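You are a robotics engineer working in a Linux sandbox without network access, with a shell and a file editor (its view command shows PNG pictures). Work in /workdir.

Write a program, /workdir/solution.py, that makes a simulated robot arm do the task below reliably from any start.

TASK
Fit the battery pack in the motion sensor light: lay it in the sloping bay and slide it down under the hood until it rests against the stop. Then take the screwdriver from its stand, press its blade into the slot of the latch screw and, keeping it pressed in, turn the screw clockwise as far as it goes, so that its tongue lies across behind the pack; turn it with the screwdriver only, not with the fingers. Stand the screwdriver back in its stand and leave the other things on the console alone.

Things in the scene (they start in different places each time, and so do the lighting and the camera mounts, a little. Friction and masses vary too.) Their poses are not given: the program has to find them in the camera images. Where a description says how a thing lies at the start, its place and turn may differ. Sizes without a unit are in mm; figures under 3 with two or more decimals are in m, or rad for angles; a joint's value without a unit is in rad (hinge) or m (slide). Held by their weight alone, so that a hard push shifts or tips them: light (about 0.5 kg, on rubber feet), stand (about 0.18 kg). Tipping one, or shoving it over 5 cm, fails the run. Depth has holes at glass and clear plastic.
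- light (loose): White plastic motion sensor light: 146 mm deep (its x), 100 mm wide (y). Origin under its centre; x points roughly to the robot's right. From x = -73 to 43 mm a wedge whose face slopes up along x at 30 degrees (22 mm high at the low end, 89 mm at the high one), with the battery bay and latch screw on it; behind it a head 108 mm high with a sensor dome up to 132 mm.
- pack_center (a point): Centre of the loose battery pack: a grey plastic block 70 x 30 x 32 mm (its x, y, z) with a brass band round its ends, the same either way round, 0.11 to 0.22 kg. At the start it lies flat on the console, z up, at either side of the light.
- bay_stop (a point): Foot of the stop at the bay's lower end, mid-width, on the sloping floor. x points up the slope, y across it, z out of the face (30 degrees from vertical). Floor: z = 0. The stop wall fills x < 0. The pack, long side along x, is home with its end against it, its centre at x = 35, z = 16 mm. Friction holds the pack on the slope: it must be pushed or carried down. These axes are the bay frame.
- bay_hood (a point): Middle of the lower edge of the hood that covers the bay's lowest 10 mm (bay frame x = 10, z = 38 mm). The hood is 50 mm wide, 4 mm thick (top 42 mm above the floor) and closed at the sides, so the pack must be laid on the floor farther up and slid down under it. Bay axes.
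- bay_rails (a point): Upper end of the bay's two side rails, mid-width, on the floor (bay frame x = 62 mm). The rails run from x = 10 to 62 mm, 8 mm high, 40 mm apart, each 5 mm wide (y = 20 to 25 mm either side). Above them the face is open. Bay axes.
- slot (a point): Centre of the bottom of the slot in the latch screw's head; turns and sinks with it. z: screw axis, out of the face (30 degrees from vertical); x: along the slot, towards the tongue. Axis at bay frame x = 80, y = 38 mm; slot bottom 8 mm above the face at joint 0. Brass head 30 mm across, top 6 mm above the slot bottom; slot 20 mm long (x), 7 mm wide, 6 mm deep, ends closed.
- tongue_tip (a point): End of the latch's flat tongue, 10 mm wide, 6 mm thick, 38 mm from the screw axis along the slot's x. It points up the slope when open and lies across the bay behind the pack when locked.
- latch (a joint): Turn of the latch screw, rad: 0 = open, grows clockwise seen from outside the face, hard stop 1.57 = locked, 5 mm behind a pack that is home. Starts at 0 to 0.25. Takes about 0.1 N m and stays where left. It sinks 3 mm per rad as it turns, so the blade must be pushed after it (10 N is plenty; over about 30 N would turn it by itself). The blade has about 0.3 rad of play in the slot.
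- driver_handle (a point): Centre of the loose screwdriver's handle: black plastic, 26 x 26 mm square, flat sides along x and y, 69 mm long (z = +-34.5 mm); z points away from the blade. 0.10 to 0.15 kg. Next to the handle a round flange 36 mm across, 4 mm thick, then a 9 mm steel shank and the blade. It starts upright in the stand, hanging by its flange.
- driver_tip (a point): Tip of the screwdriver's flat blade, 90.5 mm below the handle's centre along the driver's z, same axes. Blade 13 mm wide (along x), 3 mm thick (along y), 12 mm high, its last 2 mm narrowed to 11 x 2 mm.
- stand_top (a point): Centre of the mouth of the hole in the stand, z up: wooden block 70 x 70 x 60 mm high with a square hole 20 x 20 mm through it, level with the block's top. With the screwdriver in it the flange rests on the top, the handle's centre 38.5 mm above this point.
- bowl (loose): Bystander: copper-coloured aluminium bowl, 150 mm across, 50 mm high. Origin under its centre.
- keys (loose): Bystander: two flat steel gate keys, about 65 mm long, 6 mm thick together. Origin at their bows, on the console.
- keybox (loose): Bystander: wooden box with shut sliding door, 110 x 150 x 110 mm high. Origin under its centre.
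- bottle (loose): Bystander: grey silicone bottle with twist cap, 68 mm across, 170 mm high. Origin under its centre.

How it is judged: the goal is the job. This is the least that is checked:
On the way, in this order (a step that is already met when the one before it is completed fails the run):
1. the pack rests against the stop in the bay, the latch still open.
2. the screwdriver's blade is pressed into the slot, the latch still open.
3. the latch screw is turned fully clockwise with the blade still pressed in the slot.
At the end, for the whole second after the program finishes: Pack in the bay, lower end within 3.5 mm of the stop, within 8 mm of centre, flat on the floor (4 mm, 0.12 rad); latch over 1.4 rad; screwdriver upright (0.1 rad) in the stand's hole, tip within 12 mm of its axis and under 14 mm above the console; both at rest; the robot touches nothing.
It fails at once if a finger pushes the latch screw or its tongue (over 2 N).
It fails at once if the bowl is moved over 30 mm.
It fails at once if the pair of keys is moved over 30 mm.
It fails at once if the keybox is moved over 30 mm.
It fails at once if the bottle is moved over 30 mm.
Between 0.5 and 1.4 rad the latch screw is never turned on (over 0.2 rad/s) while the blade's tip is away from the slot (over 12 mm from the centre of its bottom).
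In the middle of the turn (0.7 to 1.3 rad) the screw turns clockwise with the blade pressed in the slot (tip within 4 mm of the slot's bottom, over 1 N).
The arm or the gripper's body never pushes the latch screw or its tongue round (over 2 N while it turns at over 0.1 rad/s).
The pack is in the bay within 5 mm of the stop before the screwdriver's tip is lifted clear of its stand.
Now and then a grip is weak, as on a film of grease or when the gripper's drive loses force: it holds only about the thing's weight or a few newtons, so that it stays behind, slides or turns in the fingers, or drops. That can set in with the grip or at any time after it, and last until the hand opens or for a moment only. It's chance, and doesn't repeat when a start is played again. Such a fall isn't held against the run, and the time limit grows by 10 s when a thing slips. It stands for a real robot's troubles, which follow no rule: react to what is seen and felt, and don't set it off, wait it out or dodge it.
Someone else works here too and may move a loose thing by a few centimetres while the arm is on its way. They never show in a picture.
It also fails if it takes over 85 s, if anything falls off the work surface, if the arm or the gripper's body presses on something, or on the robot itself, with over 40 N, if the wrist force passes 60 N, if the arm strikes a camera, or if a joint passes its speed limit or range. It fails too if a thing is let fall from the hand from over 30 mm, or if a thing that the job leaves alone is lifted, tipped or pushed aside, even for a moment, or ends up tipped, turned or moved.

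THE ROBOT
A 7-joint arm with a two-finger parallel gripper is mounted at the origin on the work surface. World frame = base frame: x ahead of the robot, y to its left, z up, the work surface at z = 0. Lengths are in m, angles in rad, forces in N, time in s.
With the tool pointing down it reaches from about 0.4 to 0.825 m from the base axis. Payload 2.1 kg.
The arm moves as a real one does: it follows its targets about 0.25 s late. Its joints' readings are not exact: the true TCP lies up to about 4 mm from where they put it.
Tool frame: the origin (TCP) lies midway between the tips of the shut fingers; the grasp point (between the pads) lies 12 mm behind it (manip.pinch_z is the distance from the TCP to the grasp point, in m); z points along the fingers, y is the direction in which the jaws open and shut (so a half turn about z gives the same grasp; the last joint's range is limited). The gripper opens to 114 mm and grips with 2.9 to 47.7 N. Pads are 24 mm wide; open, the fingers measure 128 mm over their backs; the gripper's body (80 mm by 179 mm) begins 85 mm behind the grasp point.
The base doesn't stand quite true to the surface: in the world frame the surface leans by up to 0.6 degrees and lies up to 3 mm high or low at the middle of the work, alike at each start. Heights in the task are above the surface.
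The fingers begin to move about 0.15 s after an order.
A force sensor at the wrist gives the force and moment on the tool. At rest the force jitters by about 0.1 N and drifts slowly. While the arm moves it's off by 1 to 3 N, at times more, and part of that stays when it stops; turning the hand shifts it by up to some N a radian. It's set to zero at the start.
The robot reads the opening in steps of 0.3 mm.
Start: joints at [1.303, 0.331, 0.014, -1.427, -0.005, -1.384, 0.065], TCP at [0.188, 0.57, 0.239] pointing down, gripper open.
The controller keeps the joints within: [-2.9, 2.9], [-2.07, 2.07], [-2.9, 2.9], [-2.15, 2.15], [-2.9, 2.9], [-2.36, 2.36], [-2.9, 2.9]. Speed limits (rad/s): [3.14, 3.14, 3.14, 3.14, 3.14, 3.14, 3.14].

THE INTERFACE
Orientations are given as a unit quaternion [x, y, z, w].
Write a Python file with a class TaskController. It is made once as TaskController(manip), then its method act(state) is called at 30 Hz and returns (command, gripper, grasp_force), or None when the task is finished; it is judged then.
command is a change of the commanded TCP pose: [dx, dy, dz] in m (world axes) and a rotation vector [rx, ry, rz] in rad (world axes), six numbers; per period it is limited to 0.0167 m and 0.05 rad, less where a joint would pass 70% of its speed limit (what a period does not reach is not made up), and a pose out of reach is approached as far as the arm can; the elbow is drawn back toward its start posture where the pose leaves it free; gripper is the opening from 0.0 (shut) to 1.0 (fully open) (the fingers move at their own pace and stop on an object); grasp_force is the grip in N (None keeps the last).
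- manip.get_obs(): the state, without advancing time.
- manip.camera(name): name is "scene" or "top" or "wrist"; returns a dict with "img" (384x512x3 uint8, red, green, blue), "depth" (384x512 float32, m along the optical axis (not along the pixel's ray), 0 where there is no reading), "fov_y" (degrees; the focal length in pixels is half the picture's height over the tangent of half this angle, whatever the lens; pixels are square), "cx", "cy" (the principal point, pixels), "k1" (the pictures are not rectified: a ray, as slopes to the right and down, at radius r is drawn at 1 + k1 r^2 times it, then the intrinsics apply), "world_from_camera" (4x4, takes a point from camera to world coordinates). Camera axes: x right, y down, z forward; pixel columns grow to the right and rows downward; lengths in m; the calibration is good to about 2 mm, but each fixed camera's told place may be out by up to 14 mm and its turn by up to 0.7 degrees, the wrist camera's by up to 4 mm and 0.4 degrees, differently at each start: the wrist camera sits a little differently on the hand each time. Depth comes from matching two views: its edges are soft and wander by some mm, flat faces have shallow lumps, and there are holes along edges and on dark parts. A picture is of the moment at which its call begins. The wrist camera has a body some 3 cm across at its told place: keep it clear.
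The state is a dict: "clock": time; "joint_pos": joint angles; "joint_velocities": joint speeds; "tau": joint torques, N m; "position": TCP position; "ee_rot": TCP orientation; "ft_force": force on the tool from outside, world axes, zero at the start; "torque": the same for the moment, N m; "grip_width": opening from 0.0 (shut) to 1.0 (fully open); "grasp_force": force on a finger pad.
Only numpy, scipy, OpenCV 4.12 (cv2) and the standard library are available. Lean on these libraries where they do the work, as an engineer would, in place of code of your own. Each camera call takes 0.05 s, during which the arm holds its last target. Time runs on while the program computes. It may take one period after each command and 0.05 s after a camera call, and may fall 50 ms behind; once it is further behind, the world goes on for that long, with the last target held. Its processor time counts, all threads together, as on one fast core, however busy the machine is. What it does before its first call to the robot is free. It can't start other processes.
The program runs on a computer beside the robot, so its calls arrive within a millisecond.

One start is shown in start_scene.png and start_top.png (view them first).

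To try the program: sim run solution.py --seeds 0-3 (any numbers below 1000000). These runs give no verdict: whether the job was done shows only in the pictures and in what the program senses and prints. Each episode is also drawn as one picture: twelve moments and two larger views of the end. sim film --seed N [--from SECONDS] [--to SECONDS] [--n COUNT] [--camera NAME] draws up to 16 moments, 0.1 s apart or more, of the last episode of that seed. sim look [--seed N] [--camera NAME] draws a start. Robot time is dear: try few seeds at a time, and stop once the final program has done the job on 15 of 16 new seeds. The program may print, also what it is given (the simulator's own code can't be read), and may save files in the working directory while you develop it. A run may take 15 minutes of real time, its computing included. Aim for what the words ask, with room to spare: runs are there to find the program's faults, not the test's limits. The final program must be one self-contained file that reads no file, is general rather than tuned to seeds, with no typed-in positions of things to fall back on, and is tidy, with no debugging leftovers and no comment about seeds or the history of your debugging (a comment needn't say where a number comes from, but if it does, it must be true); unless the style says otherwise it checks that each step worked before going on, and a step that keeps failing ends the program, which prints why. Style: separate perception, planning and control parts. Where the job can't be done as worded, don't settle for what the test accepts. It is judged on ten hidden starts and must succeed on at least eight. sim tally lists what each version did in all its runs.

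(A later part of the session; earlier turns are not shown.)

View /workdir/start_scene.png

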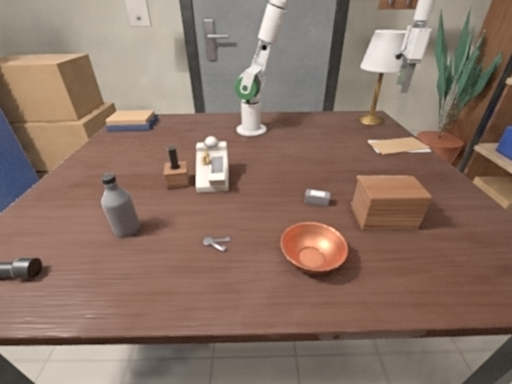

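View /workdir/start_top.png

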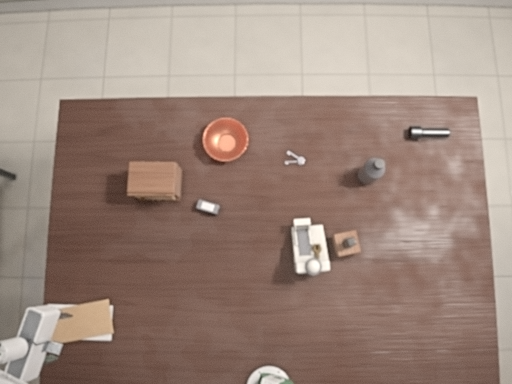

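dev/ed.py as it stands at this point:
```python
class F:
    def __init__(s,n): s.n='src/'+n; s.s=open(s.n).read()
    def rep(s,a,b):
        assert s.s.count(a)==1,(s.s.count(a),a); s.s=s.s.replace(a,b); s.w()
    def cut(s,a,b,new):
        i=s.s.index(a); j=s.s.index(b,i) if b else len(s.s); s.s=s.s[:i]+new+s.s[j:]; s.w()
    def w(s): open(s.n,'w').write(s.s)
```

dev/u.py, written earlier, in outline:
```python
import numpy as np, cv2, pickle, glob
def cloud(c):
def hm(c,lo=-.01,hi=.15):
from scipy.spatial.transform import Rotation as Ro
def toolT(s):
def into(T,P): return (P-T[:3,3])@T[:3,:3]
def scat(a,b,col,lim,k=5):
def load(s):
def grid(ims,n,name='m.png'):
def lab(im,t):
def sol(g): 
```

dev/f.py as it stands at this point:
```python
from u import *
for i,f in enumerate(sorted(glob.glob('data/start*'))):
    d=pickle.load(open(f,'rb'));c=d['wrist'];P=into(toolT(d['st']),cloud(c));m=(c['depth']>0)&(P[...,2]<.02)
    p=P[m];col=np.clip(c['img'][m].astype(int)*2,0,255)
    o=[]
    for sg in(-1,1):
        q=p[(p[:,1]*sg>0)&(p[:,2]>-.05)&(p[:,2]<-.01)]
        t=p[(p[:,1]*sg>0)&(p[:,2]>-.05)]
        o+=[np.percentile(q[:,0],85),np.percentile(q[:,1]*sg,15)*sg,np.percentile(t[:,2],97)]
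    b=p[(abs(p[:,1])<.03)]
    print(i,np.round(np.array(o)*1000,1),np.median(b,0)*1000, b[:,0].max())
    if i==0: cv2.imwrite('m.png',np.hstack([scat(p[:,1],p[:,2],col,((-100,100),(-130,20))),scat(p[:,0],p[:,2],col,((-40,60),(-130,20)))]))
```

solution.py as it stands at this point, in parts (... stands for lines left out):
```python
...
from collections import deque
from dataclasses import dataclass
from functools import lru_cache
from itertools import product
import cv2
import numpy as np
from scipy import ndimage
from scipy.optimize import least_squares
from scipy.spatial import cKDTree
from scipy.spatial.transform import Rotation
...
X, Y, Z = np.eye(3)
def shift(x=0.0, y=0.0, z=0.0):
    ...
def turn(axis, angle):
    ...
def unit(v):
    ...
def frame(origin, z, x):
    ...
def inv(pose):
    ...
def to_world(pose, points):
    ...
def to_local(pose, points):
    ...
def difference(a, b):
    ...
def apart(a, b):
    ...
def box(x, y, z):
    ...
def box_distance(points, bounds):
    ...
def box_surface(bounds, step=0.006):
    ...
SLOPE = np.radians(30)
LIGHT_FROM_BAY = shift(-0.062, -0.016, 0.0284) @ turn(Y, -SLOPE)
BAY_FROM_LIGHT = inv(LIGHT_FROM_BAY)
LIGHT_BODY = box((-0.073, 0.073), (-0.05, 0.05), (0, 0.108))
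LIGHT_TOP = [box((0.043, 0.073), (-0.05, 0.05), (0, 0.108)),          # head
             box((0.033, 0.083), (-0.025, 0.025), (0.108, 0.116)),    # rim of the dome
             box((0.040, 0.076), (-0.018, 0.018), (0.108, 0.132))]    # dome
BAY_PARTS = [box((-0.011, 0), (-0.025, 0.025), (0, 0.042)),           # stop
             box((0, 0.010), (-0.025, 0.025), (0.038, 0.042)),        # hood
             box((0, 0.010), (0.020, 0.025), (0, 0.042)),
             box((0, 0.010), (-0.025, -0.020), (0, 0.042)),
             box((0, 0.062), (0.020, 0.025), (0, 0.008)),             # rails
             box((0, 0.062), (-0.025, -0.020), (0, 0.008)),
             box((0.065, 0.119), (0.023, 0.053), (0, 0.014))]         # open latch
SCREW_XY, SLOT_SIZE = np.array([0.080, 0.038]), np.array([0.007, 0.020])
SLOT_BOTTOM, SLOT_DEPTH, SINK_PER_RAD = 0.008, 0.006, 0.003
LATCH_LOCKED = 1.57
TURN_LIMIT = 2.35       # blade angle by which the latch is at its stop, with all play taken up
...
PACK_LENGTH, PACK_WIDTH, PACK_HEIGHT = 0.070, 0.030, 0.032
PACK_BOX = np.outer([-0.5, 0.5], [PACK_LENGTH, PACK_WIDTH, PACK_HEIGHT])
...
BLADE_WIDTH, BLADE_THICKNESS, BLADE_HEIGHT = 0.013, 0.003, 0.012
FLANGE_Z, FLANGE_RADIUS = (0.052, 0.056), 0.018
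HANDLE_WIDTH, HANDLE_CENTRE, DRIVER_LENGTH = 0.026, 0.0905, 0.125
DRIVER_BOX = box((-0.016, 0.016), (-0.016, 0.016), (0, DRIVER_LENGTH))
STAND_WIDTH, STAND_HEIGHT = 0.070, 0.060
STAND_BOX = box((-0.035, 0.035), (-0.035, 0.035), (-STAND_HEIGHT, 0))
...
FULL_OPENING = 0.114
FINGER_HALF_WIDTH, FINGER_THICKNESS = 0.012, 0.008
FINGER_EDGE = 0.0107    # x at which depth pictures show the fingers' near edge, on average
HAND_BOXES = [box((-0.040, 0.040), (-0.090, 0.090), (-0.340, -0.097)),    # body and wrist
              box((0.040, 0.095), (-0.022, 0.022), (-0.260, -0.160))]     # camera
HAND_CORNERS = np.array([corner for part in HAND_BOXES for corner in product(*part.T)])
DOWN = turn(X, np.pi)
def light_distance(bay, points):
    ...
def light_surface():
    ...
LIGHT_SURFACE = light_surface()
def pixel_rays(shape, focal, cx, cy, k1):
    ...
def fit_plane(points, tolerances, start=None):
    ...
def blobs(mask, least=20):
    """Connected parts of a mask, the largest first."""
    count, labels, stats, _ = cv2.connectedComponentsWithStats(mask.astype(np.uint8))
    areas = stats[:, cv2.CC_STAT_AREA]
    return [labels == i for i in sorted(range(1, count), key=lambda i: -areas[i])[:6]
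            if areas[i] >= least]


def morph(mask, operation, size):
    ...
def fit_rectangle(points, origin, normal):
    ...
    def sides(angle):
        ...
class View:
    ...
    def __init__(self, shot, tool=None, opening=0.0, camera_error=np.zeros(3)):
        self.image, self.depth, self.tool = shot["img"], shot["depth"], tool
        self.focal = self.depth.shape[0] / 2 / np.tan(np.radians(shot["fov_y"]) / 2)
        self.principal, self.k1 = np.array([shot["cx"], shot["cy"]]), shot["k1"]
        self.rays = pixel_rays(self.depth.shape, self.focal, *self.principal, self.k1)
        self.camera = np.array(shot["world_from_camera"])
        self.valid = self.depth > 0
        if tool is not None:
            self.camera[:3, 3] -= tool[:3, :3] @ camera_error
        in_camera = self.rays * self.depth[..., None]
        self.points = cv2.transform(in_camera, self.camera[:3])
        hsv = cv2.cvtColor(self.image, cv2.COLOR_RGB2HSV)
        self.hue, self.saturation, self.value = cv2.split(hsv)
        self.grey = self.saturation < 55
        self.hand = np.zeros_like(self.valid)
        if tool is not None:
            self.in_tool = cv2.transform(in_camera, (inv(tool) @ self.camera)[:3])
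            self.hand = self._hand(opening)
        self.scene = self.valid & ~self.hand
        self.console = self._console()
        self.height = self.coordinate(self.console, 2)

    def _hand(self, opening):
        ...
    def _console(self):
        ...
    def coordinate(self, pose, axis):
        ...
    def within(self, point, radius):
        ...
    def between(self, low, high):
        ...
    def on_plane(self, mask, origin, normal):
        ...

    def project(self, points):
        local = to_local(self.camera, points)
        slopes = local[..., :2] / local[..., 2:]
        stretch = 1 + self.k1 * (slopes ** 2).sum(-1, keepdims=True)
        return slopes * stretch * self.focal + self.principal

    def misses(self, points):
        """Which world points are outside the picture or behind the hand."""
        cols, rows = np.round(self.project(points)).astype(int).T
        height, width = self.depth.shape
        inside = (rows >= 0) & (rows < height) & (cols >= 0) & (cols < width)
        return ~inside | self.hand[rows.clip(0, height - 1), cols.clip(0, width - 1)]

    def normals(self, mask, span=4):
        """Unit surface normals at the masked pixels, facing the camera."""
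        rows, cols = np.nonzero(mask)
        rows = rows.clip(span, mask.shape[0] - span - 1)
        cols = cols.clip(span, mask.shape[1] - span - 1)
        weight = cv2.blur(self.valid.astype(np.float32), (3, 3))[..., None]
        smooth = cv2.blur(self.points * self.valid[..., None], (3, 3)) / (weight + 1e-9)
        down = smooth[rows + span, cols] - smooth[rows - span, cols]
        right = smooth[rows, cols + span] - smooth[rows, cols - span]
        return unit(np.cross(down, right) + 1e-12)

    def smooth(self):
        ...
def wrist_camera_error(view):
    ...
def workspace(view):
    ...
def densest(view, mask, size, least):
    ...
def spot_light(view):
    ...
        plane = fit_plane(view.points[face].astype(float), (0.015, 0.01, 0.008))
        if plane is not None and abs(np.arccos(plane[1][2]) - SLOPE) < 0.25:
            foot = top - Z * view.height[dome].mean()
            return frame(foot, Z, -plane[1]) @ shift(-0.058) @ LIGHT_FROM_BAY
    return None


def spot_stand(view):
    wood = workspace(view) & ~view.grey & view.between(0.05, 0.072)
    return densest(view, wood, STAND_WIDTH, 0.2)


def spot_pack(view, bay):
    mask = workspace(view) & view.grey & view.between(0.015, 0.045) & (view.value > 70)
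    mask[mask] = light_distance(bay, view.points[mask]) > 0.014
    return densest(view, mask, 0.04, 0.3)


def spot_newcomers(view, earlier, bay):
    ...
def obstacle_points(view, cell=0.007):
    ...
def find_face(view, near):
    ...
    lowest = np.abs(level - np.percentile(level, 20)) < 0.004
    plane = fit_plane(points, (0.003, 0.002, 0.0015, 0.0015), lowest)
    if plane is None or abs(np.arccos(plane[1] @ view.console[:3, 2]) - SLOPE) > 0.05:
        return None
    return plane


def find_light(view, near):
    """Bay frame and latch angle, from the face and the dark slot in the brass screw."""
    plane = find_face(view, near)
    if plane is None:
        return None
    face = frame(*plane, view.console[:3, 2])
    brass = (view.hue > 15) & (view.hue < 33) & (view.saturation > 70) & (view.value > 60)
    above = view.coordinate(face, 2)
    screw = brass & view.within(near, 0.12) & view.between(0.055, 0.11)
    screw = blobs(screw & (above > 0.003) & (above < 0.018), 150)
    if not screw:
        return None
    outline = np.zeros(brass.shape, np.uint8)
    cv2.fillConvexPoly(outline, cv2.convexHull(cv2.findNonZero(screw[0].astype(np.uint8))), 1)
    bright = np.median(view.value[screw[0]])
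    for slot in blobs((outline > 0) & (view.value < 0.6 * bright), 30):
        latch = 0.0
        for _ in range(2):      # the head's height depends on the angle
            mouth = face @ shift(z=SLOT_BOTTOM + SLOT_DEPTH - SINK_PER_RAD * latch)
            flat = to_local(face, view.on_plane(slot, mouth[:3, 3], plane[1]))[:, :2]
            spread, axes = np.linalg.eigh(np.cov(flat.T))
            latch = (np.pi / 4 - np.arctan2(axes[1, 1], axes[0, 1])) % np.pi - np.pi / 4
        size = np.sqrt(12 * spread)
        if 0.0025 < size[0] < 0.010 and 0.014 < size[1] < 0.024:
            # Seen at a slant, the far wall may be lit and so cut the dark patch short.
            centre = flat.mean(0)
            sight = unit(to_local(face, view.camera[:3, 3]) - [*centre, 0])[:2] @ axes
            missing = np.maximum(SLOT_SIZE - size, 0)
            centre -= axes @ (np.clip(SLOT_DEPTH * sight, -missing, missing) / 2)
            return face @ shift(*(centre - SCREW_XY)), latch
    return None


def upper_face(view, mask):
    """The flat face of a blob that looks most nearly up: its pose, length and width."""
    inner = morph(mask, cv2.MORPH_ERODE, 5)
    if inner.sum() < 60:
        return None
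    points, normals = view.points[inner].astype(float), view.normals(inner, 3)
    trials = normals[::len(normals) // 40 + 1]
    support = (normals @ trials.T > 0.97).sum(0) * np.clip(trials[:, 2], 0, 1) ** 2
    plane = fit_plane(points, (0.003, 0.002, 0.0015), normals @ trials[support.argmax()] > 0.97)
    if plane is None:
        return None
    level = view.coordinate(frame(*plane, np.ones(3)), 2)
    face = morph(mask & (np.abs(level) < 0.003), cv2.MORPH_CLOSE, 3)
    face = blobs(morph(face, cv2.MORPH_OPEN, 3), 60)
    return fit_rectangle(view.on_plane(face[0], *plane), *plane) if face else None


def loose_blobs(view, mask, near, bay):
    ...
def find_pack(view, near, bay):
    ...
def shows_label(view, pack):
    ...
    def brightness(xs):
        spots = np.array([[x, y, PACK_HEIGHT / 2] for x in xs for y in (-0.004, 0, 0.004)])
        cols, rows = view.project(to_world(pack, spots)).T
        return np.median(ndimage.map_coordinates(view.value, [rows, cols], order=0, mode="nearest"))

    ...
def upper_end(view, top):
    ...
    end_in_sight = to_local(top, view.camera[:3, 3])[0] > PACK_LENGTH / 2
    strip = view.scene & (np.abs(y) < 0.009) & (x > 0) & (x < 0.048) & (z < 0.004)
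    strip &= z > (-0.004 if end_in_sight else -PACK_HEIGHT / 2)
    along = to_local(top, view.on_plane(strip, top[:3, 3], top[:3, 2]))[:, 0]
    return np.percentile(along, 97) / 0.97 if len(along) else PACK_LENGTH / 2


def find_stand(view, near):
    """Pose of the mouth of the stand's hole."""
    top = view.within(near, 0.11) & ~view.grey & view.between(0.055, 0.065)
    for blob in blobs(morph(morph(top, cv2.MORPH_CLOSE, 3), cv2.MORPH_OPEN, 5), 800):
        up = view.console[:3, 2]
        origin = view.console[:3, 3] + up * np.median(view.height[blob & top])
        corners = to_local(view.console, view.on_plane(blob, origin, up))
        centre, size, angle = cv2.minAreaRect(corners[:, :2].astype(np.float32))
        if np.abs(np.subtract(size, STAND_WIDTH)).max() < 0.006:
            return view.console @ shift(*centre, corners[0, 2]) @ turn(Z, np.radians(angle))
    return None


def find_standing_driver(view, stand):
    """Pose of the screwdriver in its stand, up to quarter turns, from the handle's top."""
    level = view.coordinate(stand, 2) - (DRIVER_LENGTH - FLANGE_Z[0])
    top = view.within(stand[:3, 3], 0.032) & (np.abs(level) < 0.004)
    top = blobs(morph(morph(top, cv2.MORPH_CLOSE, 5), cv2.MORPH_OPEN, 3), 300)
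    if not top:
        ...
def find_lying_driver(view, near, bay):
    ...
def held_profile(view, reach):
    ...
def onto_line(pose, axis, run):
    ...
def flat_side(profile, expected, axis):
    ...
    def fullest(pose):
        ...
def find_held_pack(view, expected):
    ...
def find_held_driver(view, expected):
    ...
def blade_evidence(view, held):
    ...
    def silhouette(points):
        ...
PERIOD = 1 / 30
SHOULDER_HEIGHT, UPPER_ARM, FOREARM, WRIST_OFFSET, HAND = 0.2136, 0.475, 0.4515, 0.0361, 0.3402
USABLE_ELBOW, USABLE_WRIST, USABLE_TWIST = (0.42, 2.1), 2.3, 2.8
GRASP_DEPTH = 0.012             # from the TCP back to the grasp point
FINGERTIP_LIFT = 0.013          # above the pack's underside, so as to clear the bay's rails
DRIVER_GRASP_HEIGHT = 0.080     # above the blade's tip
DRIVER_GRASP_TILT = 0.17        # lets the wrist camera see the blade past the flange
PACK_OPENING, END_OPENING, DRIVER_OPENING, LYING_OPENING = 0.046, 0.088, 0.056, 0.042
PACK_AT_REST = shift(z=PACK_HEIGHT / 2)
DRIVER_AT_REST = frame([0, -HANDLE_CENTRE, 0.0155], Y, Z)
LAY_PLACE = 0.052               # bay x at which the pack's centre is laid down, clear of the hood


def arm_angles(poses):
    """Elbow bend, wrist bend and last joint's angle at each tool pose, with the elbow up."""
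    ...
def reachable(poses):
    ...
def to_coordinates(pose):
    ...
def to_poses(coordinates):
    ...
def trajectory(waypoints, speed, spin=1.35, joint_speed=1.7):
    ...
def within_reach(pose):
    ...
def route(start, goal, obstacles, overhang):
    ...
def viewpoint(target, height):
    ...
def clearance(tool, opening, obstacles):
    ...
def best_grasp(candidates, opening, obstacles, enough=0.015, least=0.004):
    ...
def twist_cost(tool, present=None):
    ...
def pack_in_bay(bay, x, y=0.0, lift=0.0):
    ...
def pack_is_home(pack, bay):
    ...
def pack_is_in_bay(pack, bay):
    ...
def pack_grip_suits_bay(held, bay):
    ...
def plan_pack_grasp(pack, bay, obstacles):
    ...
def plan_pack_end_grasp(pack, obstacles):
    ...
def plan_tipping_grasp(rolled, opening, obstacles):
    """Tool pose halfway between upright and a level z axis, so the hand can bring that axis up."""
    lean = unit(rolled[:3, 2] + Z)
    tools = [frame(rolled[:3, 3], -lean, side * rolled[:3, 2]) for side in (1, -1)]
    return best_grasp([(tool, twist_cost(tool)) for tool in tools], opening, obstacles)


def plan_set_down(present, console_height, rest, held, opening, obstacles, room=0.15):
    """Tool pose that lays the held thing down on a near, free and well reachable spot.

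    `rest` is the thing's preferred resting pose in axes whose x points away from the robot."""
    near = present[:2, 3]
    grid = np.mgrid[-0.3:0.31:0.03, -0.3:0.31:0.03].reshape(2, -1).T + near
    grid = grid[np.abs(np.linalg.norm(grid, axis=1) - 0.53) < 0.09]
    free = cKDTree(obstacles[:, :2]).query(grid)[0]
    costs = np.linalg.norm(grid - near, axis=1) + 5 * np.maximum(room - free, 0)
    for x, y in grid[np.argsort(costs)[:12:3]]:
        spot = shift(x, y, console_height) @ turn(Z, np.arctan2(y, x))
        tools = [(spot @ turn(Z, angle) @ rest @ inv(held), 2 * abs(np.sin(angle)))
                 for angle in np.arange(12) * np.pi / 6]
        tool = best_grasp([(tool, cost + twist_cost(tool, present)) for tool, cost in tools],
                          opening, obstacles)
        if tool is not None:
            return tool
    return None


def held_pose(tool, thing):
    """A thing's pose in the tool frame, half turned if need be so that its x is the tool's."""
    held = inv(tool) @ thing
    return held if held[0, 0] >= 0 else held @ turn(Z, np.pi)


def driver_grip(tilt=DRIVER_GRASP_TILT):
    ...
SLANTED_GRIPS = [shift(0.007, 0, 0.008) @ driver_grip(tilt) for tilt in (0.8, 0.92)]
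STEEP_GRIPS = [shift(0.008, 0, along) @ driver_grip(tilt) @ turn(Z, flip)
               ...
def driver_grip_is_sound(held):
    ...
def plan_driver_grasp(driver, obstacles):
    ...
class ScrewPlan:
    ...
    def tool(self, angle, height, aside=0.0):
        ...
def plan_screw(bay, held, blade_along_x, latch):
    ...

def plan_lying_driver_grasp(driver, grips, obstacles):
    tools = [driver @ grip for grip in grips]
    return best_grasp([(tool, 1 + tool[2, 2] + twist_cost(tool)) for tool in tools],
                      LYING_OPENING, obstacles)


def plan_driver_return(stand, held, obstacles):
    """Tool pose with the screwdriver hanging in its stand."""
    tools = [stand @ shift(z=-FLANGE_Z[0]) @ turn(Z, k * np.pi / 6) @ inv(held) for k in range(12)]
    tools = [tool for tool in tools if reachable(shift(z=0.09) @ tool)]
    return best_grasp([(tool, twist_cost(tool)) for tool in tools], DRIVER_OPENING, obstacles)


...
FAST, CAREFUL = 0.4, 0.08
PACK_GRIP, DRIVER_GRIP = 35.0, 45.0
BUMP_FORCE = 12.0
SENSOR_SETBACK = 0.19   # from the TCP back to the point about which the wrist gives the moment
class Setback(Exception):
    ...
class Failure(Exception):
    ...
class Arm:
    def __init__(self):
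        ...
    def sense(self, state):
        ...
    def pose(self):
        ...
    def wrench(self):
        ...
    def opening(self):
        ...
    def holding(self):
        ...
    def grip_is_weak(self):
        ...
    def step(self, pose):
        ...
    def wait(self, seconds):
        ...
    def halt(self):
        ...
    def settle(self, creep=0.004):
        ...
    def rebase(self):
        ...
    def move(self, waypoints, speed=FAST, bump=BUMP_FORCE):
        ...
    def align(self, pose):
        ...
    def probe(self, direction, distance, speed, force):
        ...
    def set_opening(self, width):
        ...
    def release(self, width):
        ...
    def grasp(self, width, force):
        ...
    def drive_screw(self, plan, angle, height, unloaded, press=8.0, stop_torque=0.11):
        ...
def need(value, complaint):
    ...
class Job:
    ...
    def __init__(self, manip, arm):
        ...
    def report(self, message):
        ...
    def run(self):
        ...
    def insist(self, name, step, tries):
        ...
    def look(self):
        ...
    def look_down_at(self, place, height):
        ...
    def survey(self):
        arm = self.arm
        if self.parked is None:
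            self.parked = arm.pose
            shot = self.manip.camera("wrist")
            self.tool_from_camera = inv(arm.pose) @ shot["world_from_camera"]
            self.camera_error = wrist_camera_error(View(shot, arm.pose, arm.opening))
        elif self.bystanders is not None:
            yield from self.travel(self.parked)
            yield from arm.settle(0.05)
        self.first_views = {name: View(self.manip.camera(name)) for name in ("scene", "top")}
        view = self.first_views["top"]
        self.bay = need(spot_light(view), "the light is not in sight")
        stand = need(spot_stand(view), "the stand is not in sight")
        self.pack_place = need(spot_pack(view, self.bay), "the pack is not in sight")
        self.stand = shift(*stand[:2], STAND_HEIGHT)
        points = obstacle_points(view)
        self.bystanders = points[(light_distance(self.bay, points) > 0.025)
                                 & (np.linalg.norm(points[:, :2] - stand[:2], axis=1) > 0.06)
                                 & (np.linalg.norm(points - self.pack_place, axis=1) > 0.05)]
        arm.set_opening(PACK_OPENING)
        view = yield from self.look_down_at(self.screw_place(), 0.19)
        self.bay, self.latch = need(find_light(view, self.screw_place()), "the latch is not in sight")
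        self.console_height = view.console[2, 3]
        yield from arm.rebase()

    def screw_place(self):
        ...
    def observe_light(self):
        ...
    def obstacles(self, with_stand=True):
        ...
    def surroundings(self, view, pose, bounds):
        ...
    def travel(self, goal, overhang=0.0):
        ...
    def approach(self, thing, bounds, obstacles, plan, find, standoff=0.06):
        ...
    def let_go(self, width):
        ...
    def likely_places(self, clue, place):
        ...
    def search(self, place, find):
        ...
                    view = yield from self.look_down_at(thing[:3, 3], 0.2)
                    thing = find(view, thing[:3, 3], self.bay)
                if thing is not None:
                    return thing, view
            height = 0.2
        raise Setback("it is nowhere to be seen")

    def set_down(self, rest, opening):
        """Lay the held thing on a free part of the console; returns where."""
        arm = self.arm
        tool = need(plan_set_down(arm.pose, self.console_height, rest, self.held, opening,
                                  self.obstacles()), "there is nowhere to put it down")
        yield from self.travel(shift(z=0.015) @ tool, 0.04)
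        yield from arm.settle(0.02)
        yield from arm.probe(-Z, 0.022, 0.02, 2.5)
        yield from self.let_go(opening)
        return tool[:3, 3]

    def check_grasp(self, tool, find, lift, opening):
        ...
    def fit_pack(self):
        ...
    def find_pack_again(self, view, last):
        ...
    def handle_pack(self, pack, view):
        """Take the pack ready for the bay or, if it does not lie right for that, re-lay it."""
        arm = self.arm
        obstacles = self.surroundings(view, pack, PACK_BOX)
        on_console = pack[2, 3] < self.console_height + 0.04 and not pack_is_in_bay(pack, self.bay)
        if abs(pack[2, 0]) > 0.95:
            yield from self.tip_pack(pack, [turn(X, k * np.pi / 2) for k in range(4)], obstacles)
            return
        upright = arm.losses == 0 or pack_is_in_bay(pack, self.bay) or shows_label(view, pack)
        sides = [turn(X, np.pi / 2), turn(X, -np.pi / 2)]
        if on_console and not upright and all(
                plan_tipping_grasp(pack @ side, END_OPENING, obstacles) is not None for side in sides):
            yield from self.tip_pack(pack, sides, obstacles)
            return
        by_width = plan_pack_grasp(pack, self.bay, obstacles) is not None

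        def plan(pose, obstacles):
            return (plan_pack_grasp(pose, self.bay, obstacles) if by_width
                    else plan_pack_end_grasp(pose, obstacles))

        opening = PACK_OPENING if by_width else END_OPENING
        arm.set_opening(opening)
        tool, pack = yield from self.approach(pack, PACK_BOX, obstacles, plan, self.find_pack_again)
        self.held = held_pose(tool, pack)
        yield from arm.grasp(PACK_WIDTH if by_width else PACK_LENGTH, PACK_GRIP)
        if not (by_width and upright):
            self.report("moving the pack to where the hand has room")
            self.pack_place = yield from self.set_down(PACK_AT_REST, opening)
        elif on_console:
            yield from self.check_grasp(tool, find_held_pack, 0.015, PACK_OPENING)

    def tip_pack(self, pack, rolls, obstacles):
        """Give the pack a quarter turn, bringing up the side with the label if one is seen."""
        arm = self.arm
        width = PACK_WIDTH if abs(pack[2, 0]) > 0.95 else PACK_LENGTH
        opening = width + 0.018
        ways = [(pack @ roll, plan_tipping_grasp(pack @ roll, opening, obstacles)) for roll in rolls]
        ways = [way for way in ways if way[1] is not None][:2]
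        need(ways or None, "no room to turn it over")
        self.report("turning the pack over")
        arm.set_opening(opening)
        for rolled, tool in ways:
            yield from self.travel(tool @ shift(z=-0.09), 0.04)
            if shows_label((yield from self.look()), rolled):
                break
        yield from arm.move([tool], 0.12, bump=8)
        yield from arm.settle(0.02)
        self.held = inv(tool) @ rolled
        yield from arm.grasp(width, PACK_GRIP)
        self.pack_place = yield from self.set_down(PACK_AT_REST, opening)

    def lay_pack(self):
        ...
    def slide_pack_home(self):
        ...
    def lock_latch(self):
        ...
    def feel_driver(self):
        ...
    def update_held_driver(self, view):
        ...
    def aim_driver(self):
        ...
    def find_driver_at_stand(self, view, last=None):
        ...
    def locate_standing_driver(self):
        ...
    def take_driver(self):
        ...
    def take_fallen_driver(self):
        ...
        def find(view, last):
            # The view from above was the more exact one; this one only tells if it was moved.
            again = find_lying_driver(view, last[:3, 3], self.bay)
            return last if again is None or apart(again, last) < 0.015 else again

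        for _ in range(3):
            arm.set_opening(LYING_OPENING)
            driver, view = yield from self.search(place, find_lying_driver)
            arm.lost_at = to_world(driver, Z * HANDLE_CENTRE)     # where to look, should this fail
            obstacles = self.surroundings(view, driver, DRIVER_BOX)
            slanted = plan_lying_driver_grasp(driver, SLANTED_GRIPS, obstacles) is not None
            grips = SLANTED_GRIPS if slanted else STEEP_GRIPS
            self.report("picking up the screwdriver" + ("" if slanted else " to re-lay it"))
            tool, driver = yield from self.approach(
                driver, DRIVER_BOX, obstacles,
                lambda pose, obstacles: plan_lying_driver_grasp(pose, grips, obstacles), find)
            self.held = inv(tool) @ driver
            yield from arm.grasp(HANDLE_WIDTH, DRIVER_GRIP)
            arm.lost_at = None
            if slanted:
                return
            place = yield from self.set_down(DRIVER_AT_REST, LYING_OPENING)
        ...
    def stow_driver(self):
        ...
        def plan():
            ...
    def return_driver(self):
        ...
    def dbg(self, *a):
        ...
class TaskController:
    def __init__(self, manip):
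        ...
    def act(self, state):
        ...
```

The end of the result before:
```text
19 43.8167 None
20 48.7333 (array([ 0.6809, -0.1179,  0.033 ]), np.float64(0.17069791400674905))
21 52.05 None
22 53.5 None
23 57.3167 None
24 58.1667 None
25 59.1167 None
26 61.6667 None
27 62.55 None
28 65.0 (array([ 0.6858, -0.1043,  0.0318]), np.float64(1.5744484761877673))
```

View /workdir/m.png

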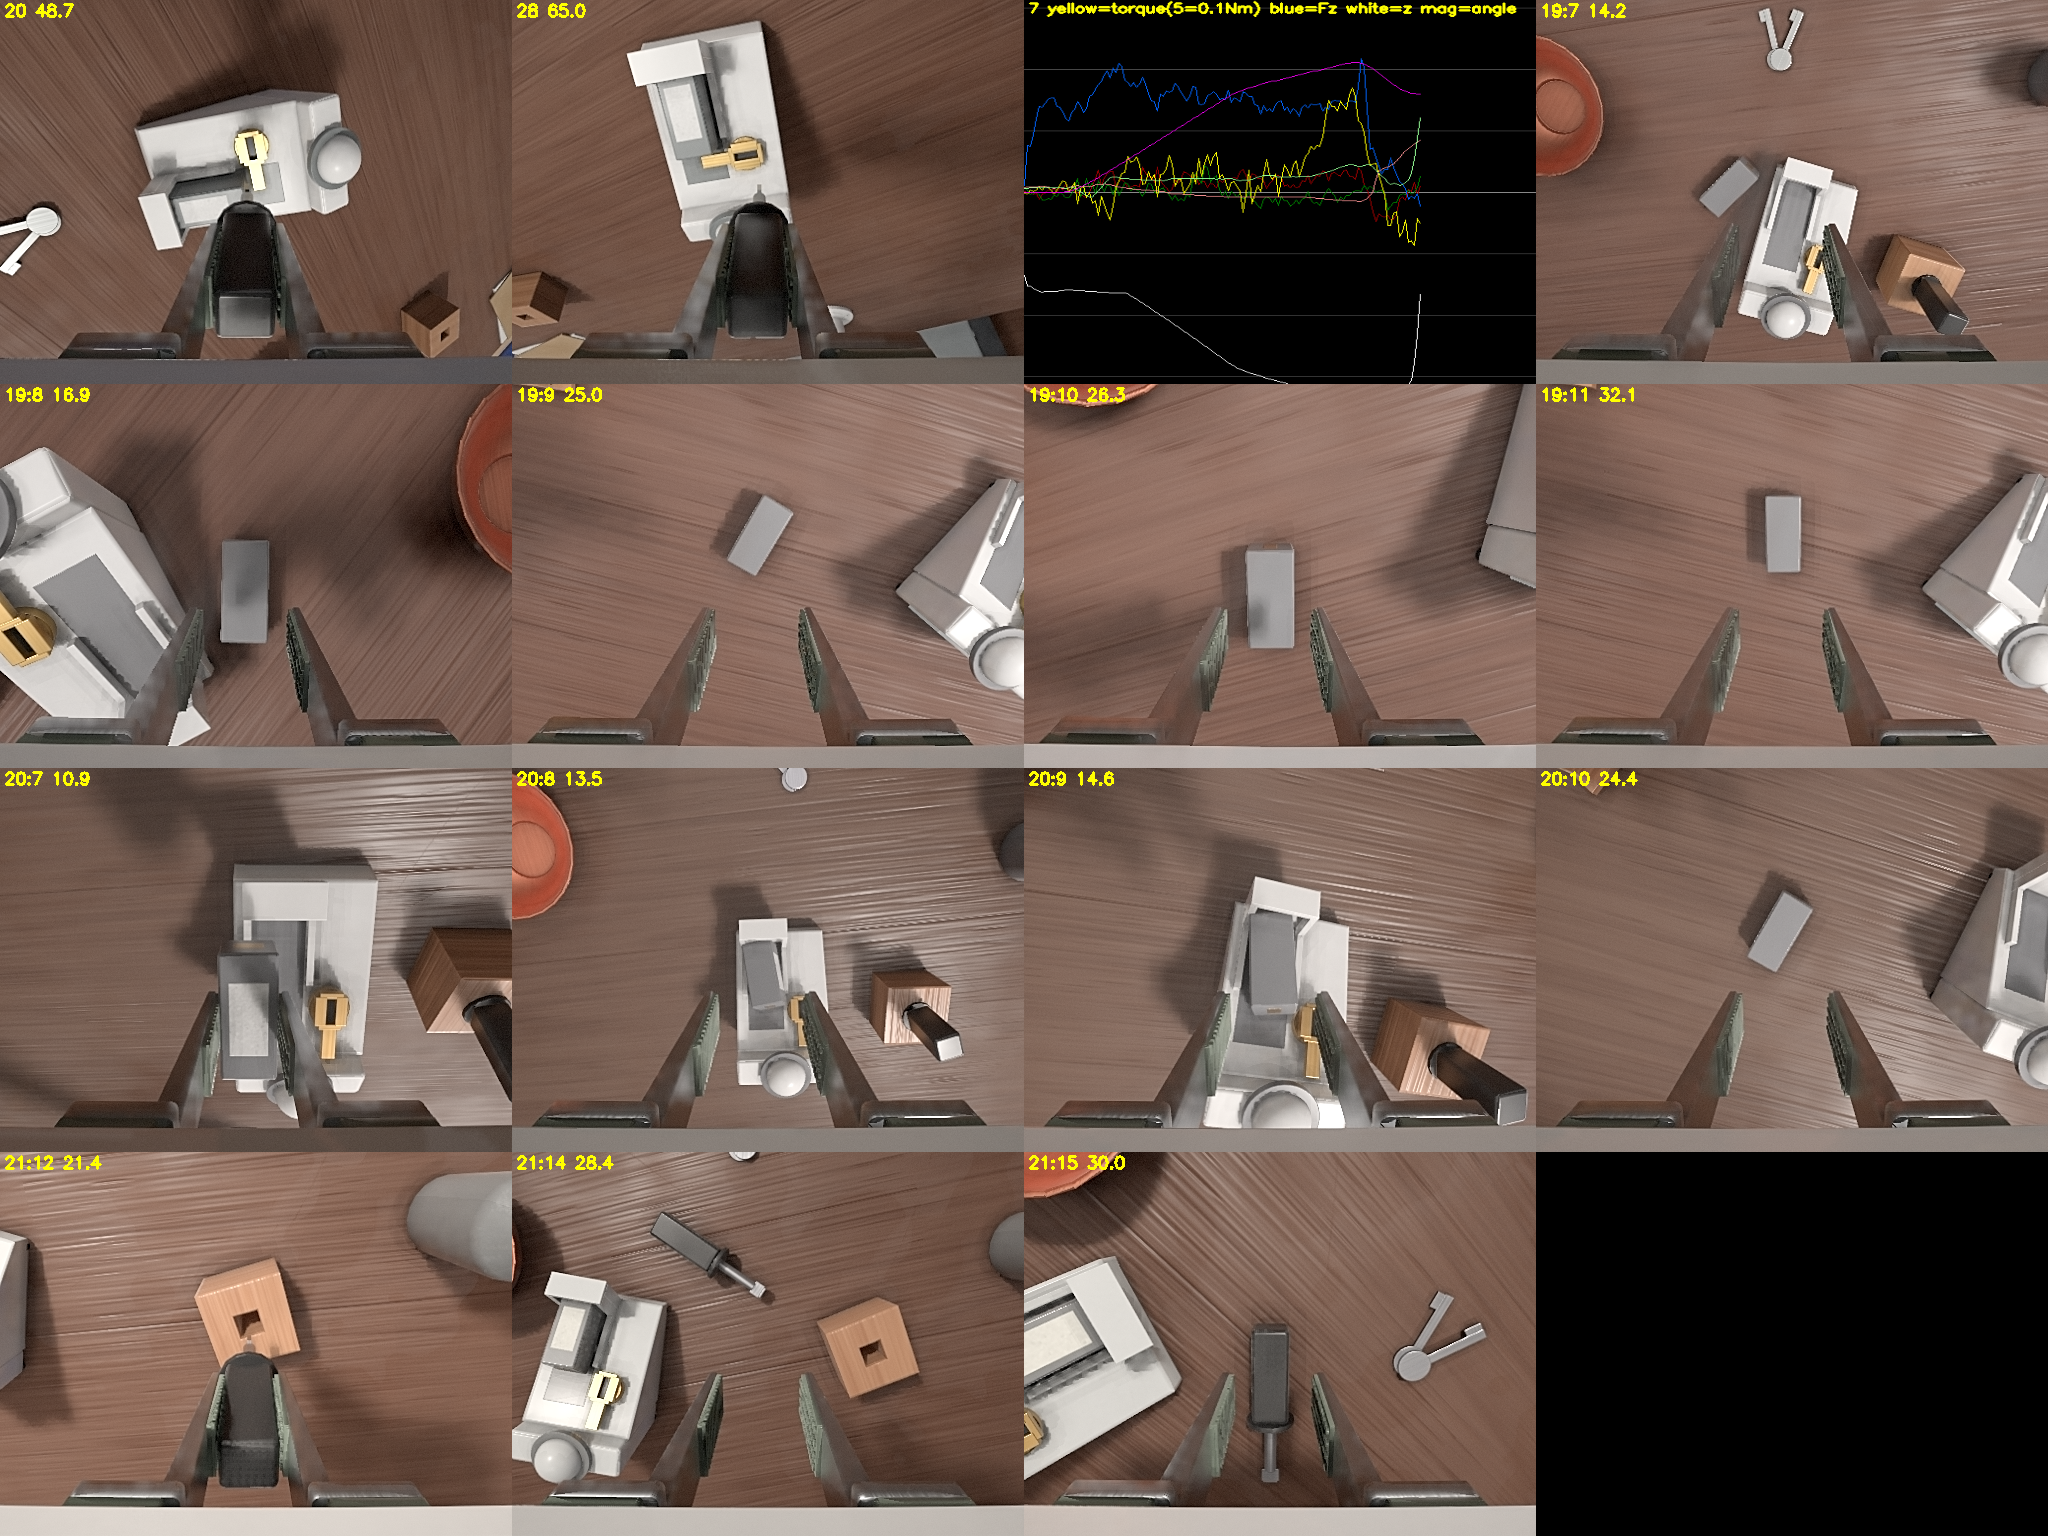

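```bash
cd /workdir; cp solution.py dev/old.py; python3 - <<'E'
import sys;sys.path.insert(0,'dev')
from ed import F
f=F('b_perc.py')
f.cut("def find_light(","def upper_face",'''def find_light(view, near):
    """Bay frame and latch angle, from the face and the dark slot in the screw's head.

    The head is told by its height, as glare can wash the colour out of the brass."""
    plane = find_face(view, near)
    if plane is None:
        return None
    face = frame(*plane, view.console[:3, 2])
    above = view.coordinate(face, 2)
    raised = view.within(near, 0.12) & view.between(0.06, 0.105) & (above > 0.005) & (above < 0.018)
    surround = cv2.morphologyEx(view.value, cv2.MORPH_CLOSE, np.ones((17, 17), np.uint8))
    dark = morph(raised, cv2.MORPH_CLOSE, 15) & (view.value < 0.55 * surround)
    lips = np.array([[x, y, 0] for x in (-0.007, 0, 0.007) for y in (-0.0075, 0.0075)])
    for slot in blobs(morph(dark, cv2.MORPH_OPEN, 3), 30):
        mouth, latch, size = fit_slot(view, slot, face)
        if not (0.0025 < size[0] < 0.010 and 0.015 < size[1] < 0.024 and -0.15 < latch < 1.72):
            continue
        points = to_world(mouth, lips)
        level = np.abs(view.sample(above, points) - to_local(face, points)[:, 2]) < 0.003
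        bright = view.sample(view.value, points) > 1.5 * np.median(view.value[slot])
        if (level & bright).sum() >= 5:
            return face @ shift(*(to_local(face, mouth[:3, 3])[:2] - SCREW_XY)), latch
    return None


def fit_slot(view, mask, face):
    """Pose of the slot's mouth, the latch angle and the dark patch's width and length."""
    latch = 0.0
    for _ in range(2):      # the head's height depends on the angle
        head = face @ shift(z=SLOT_BOTTOM + SLOT_DEPTH - SINK_PER_RAD * latch)
        flat = to_local(head, view.on_plane(mask, head[:3, 3], head[:3, 2]))[:, :2]
        spread, axes = np.linalg.eigh(np.cov(flat.T))
        latch = (np.pi / 4 - np.arctan2(axes[1, 1], axes[0, 1])) % np.pi - np.pi / 4
    centre, size = flat.mean(0), np.sqrt(12 * spread)
    # Seen at a slant, the far wall may be lit and so cut the dark patch short.
    sight = unit(to_local(head, view.camera[:3, 3]) - [*centre, 0])[:2] @ axes
    missing = np.maximum(SLOT_SIZE - size, 0)
    centre -= axes @ (np.clip(SLOT_DEPTH * sight, -missing, missing) / 2)
    return head @ shift(*centre) @ turn(Z, -latch), latch, size


''')
f.rep("key=lambda i: -areas[i])[:6]","key=lambda i: -areas[i])[:8]")
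f.cut("    def misses(self","    def normals",'''    def sample(self, image, points, outside=0):
        """An image's values where world points appear in it."""
        cols, rows = self.project(points).T
        return ndimage.map_coordinates(image, [rows, cols], order=0, cval=outside)

    def misses(self, points):
        """Which world points are outside the picture or behind the hand."""
        return self.sample(self.hand, points, outside=True)

''')
f.rep('''        cols, rows = view.project(to_world(pack, spots)).T
        return np.median(ndimage.map_coordinates(view.value, [rows, cols], order=0, mode="nearest"))''','''        return np.median(view.sample(view.value, to_world(pack, spots)))''')
f.rep("self.hue, self.saturation, self.value = cv2.split(hsv)","_, self.saturation, self.value = cv2.split(hsv)")
f.rep("view.within(near, 0.11) & ~view.grey & view.between(0.055, 0.065)","view.within(near, 0.11) & view.between(0.055, 0.065)")
f.cut("def spot_stand","def spot_pack",'''def spot_stand(view, bay):
    mask = workspace(view) & view.between(0.05, 0.072)
    mask[mask] = light_distance(bay, view.points[mask]) > 0.02
    return densest(view, mask, STAND_WIDTH, 0.2)


''')
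f=F('d_plan.py')
f.cut("def plan_set_down","def held_pose",'''def can_tip_either_way(pack, obstacles):
    return all(plan_tipping_grasp(pack @ roll, END_OPENING, obstacles) is not None
               for roll in SIDE_ROLLS)


def plan_set_down(present, console_height, rest, held, opening, obstacles, suits):
    """Tool pose that lays the held thing down on a near, free and well reachable spot.

    `rest` is the thing's preferred resting pose in axes whose x points away from the robot.
    `suits(pose, obstacles)` tells whether the next step can be done with it lying so."""
    spots = [turn(Z, bearing) @ shift(radius, 0, console_height)
             for bearing, radius in product(np.arange(-0.9, 0.91, 0.1), (0.46, 0.53, 0.6))]
    places = np.array([spot[:2, 3] for spot in spots])
    room = cKDTree(obstacles[:, :2]).query(places)[0]
    costs = np.linalg.norm(places - present[:2, 3], axis=1) + 5 * np.maximum(0.18 - room, 0)
    for index in np.argsort(costs):
        if room[index] < 0.1:
            continue
        inward = (spots[index][:3, 3] - obstacles) * [1, 1, 0]
        crowded = (obstacles + 0.02 * unit(inward))[np.linalg.norm(inward, axis=1) < 0.3]
        poses = [spots[index] @ turn(Z, angle) @ rest for angle in (0, np.pi, 0.5, -0.5, 2.6, -2.6)]
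        tools = [pose @ inv(held) for pose in poses if suits(pose, crowded)]
        tool = best_grasp([(tool, twist_cost(tool, present)) for tool in tools], opening, crowded)
        if tool is not None:
            return tool
    return None


''')
f.rep("PACK_AT_REST =","SIDE_ROLLS = [turn(X, np.pi / 2), turn(X, -np.pi / 2)]\nPACK_AT_REST =")
f.rep('''def plan_driver_return''','''def can_stand_up(driver, obstacles):
    return plan_lying_driver_grasp(driver, SLANTED_GRIPS, obstacles) is not None


def plan_driver_return''')
f=F('f_job.py')
f.rep("spot_stand(view)","spot_stand(view, self.bay)")
f.rep("def set_down(self, rest, opening):","def set_down(self, rest, opening, suits=lambda pose, obstacles: True):")
f.rep("self.obstacles()), \"there is nowhere","self.obstacles(), suits), \"there is nowhere")
f.cut("        sides = [turn(X","        by_width =",'''        if on_console and not upright and can_tip_either_way(pack, obstacles):
            yield from self.tip_pack(pack, SIDE_ROLLS, obstacles)
            return
''')
f.cut("        if not (by_width and upright):","    def tip_pack",'''        if not upright:
            self.report("moving the pack to where it can be turned over")
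            self.pack_place = yield from self.set_down(PACK_AT_REST, opening, can_tip_either_way)
        elif not by_width:
            self.report("moving the pack to where the hand has room")
            self.pack_place = yield from self.set_down(PACK_AT_REST, opening)
        elif on_console:
            yield from self.check_grasp(tool, find_held_pack, 0.015, PACK_OPENING)

''')
f.rep("slanted = plan_lying_driver_grasp(driver, SLANTED_GRIPS, obstacles) is not None","slanted = can_stand_up(driver, obstacles)")
f.rep("self.set_down(DRIVER_AT_REST, LYING_OPENING)","self.set_down(DRIVER_AT_REST, LYING_OPENING, can_stand_up)")
E
cat src/*.py > solution.py
cat > dev/t7.py <<'E'
from u import *
import time
old={};exec(open('dev/old.py').read(),old)
sol(globals())
for f in sorted(glob.glob('data/start*')):
    d=pickle.load(open(f,'rb'));v=View(d['top']);b=spot_light(v);s=spot_stand(v,b);s0=old['spot_stand'](v)
    m=workspace(v)&v.between(.05,.072);m[m]=light_distance(b,v.points[m])>.02
    fill=lambda m:cv2.GaussianBlur(m.astype('f'),(0,0),.07*v.focal/1.4/3).max()
    print(round(np.linalg.norm(s-s0)*1000),round(fill(m).item(),2),round(fill(m&~v.within(s,.08)).item(),2),end=' | ')
print()
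n=0;dev=[];bad=[]
for s in range(1,22):
    S,P=load(s)
    for i,p in enumerate(P):
        if p[0]!='wrist' or p[3]['bay'] is None: continue
        v=V(p);v.hue=cv2.cvtColor(v.image,cv2.COLOR_RGB2HSV)[...,0];near=to_world(p[3]['bay'],np.array([.08,.038,.008]))
        a=old['find_light'](v,near);b=find_light(v,near)
        if a and b:
            e=(inv(a[0])@b[0])[:2,3]*1000;dev.append([*e,b[1]-a[1]])
            if abs(e).max()>1: print(s,i,'diff',e,a[1],b[1])
        elif a or b: print(s,i,'only','old' if a else 'new',(a or b)[1].round(2),(apart((a or b)[0],p[3]['bay'])*1000).round(1));bad.append(lab(v.image[...,::-1],f"{s}:{i} {'old' if a else 'new'}"))
        a=old['find_stand'](v,p[3]['stand'][:3,3]);b=find_stand(v,p[3]['stand'][:3,3])
        if (a is None)!=(b is None): print(s,i,'stand only','new' if a is None else 'old', (apart(b if a is None else a,p[3]['stand'])*1000).round(1))
        elif a is not None and apart(a,b)>.0012: print(s,i,'stand diff',apart(a,b))
print(len(dev),np.mean(dev,0),np.std(dev,0));grid([cv2.resize(b,(384,288)) for b in bad[:25]],5)
P=load(21)[1];j=P[14][3];J=Job(None,None);J.__dict__.update(j);v=V(P[14])
for rest,held,su in((DRIVER_AT_REST,inv(STEEP_GRIPS[2]),can_stand_up),(PACK_AT_REST,DOWN,can_tip_either_way)):
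    t=time.time();T=plan_set_down(v.tool,0.003,rest,held,.046,J.obstacles(),su);print(time.time()-t,T@held)
E
python3 dev/t7.py
```

View /workdir/m.png

```text
0 0.39 0.09 | 0 0.37 0.11 | 0 0.38 0.11 | 0 0.4 0.1 | 0 0.41 0.13 | 0 0.41 0.11 | 0 0.37 0.1 | 0 0.44 0.11 | 1 0.36 0.11 | 0 0.4 0.09 | 0 0.33 0.08 | 0 0.4 0.1 | 0 0.42 0.1 | 0 0.42 0.09 | 0 0.37 0.1 | 0 0.34 0.1 | 0 0.37 0.09 | 0 0.42 0.09 | 0 0.4 0.09 | 1 0.34 0.12 | 0 0.36 0.12 | 0 0.36 0.1 | 0 0.41 0.1 | 0 0.4 0.09 | 
1 5 stand only old 26.9
1 8 only old 0.05 28.6
3 11 only old 0.16 1.7
7 20 only old 0.17 15.8
8 13 only old 0.14 14.1
10 16 only old 0.22 0.8
10 17 stand only old 5.6
11 13 only old 0.01 16.4
12 13 only old 0.19 1.1
14 9 only old 0.13 3.0
14 12 diff [-0.2375  1.2236] 0.15507511249965056 0.14093749963260027
14 14 only old 0.16 4.1
14 24 only old 0.26 27.7
14 27 only old 0.14 6.7
14 28 only old 0.13 7.8
14 29 only old 0.15 18.1
19 7 only old -0.07 1.8
20 8 only old 0.0 14.8
20 8 stand only new 16.7
20 9 only old -0.12 13.2
21 9 only old 0.1 23.2
21 14 only new -0.02 1.9
21 16 only old -0.08 26.9
21 21 only old 0.11 3.5
21 24 only old 0.09 1.8
21 31 only old 0.11 5.3
123 [-0.0049  0.0038 -0.002 ] [0.1695 0.1569 0.0104]
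0.015968799591064453 [[-0.     -0.7648 -0.6442  0.4101]
 [-0.      0.6442 -0.7648 -0.2271]
 [ 1.     -0.     -0.      0.0185]
 [ 0.      0.      0.      1.    ]]
0.022356748580932617 [[ 0.7648  0.6442  0.      0.3518]
 [-0.6442  0.7648  0.     -0.2963]
 [ 0.      0.      1.      0.019 ]
 [ 0.      0.      0.      1.    ]]
```

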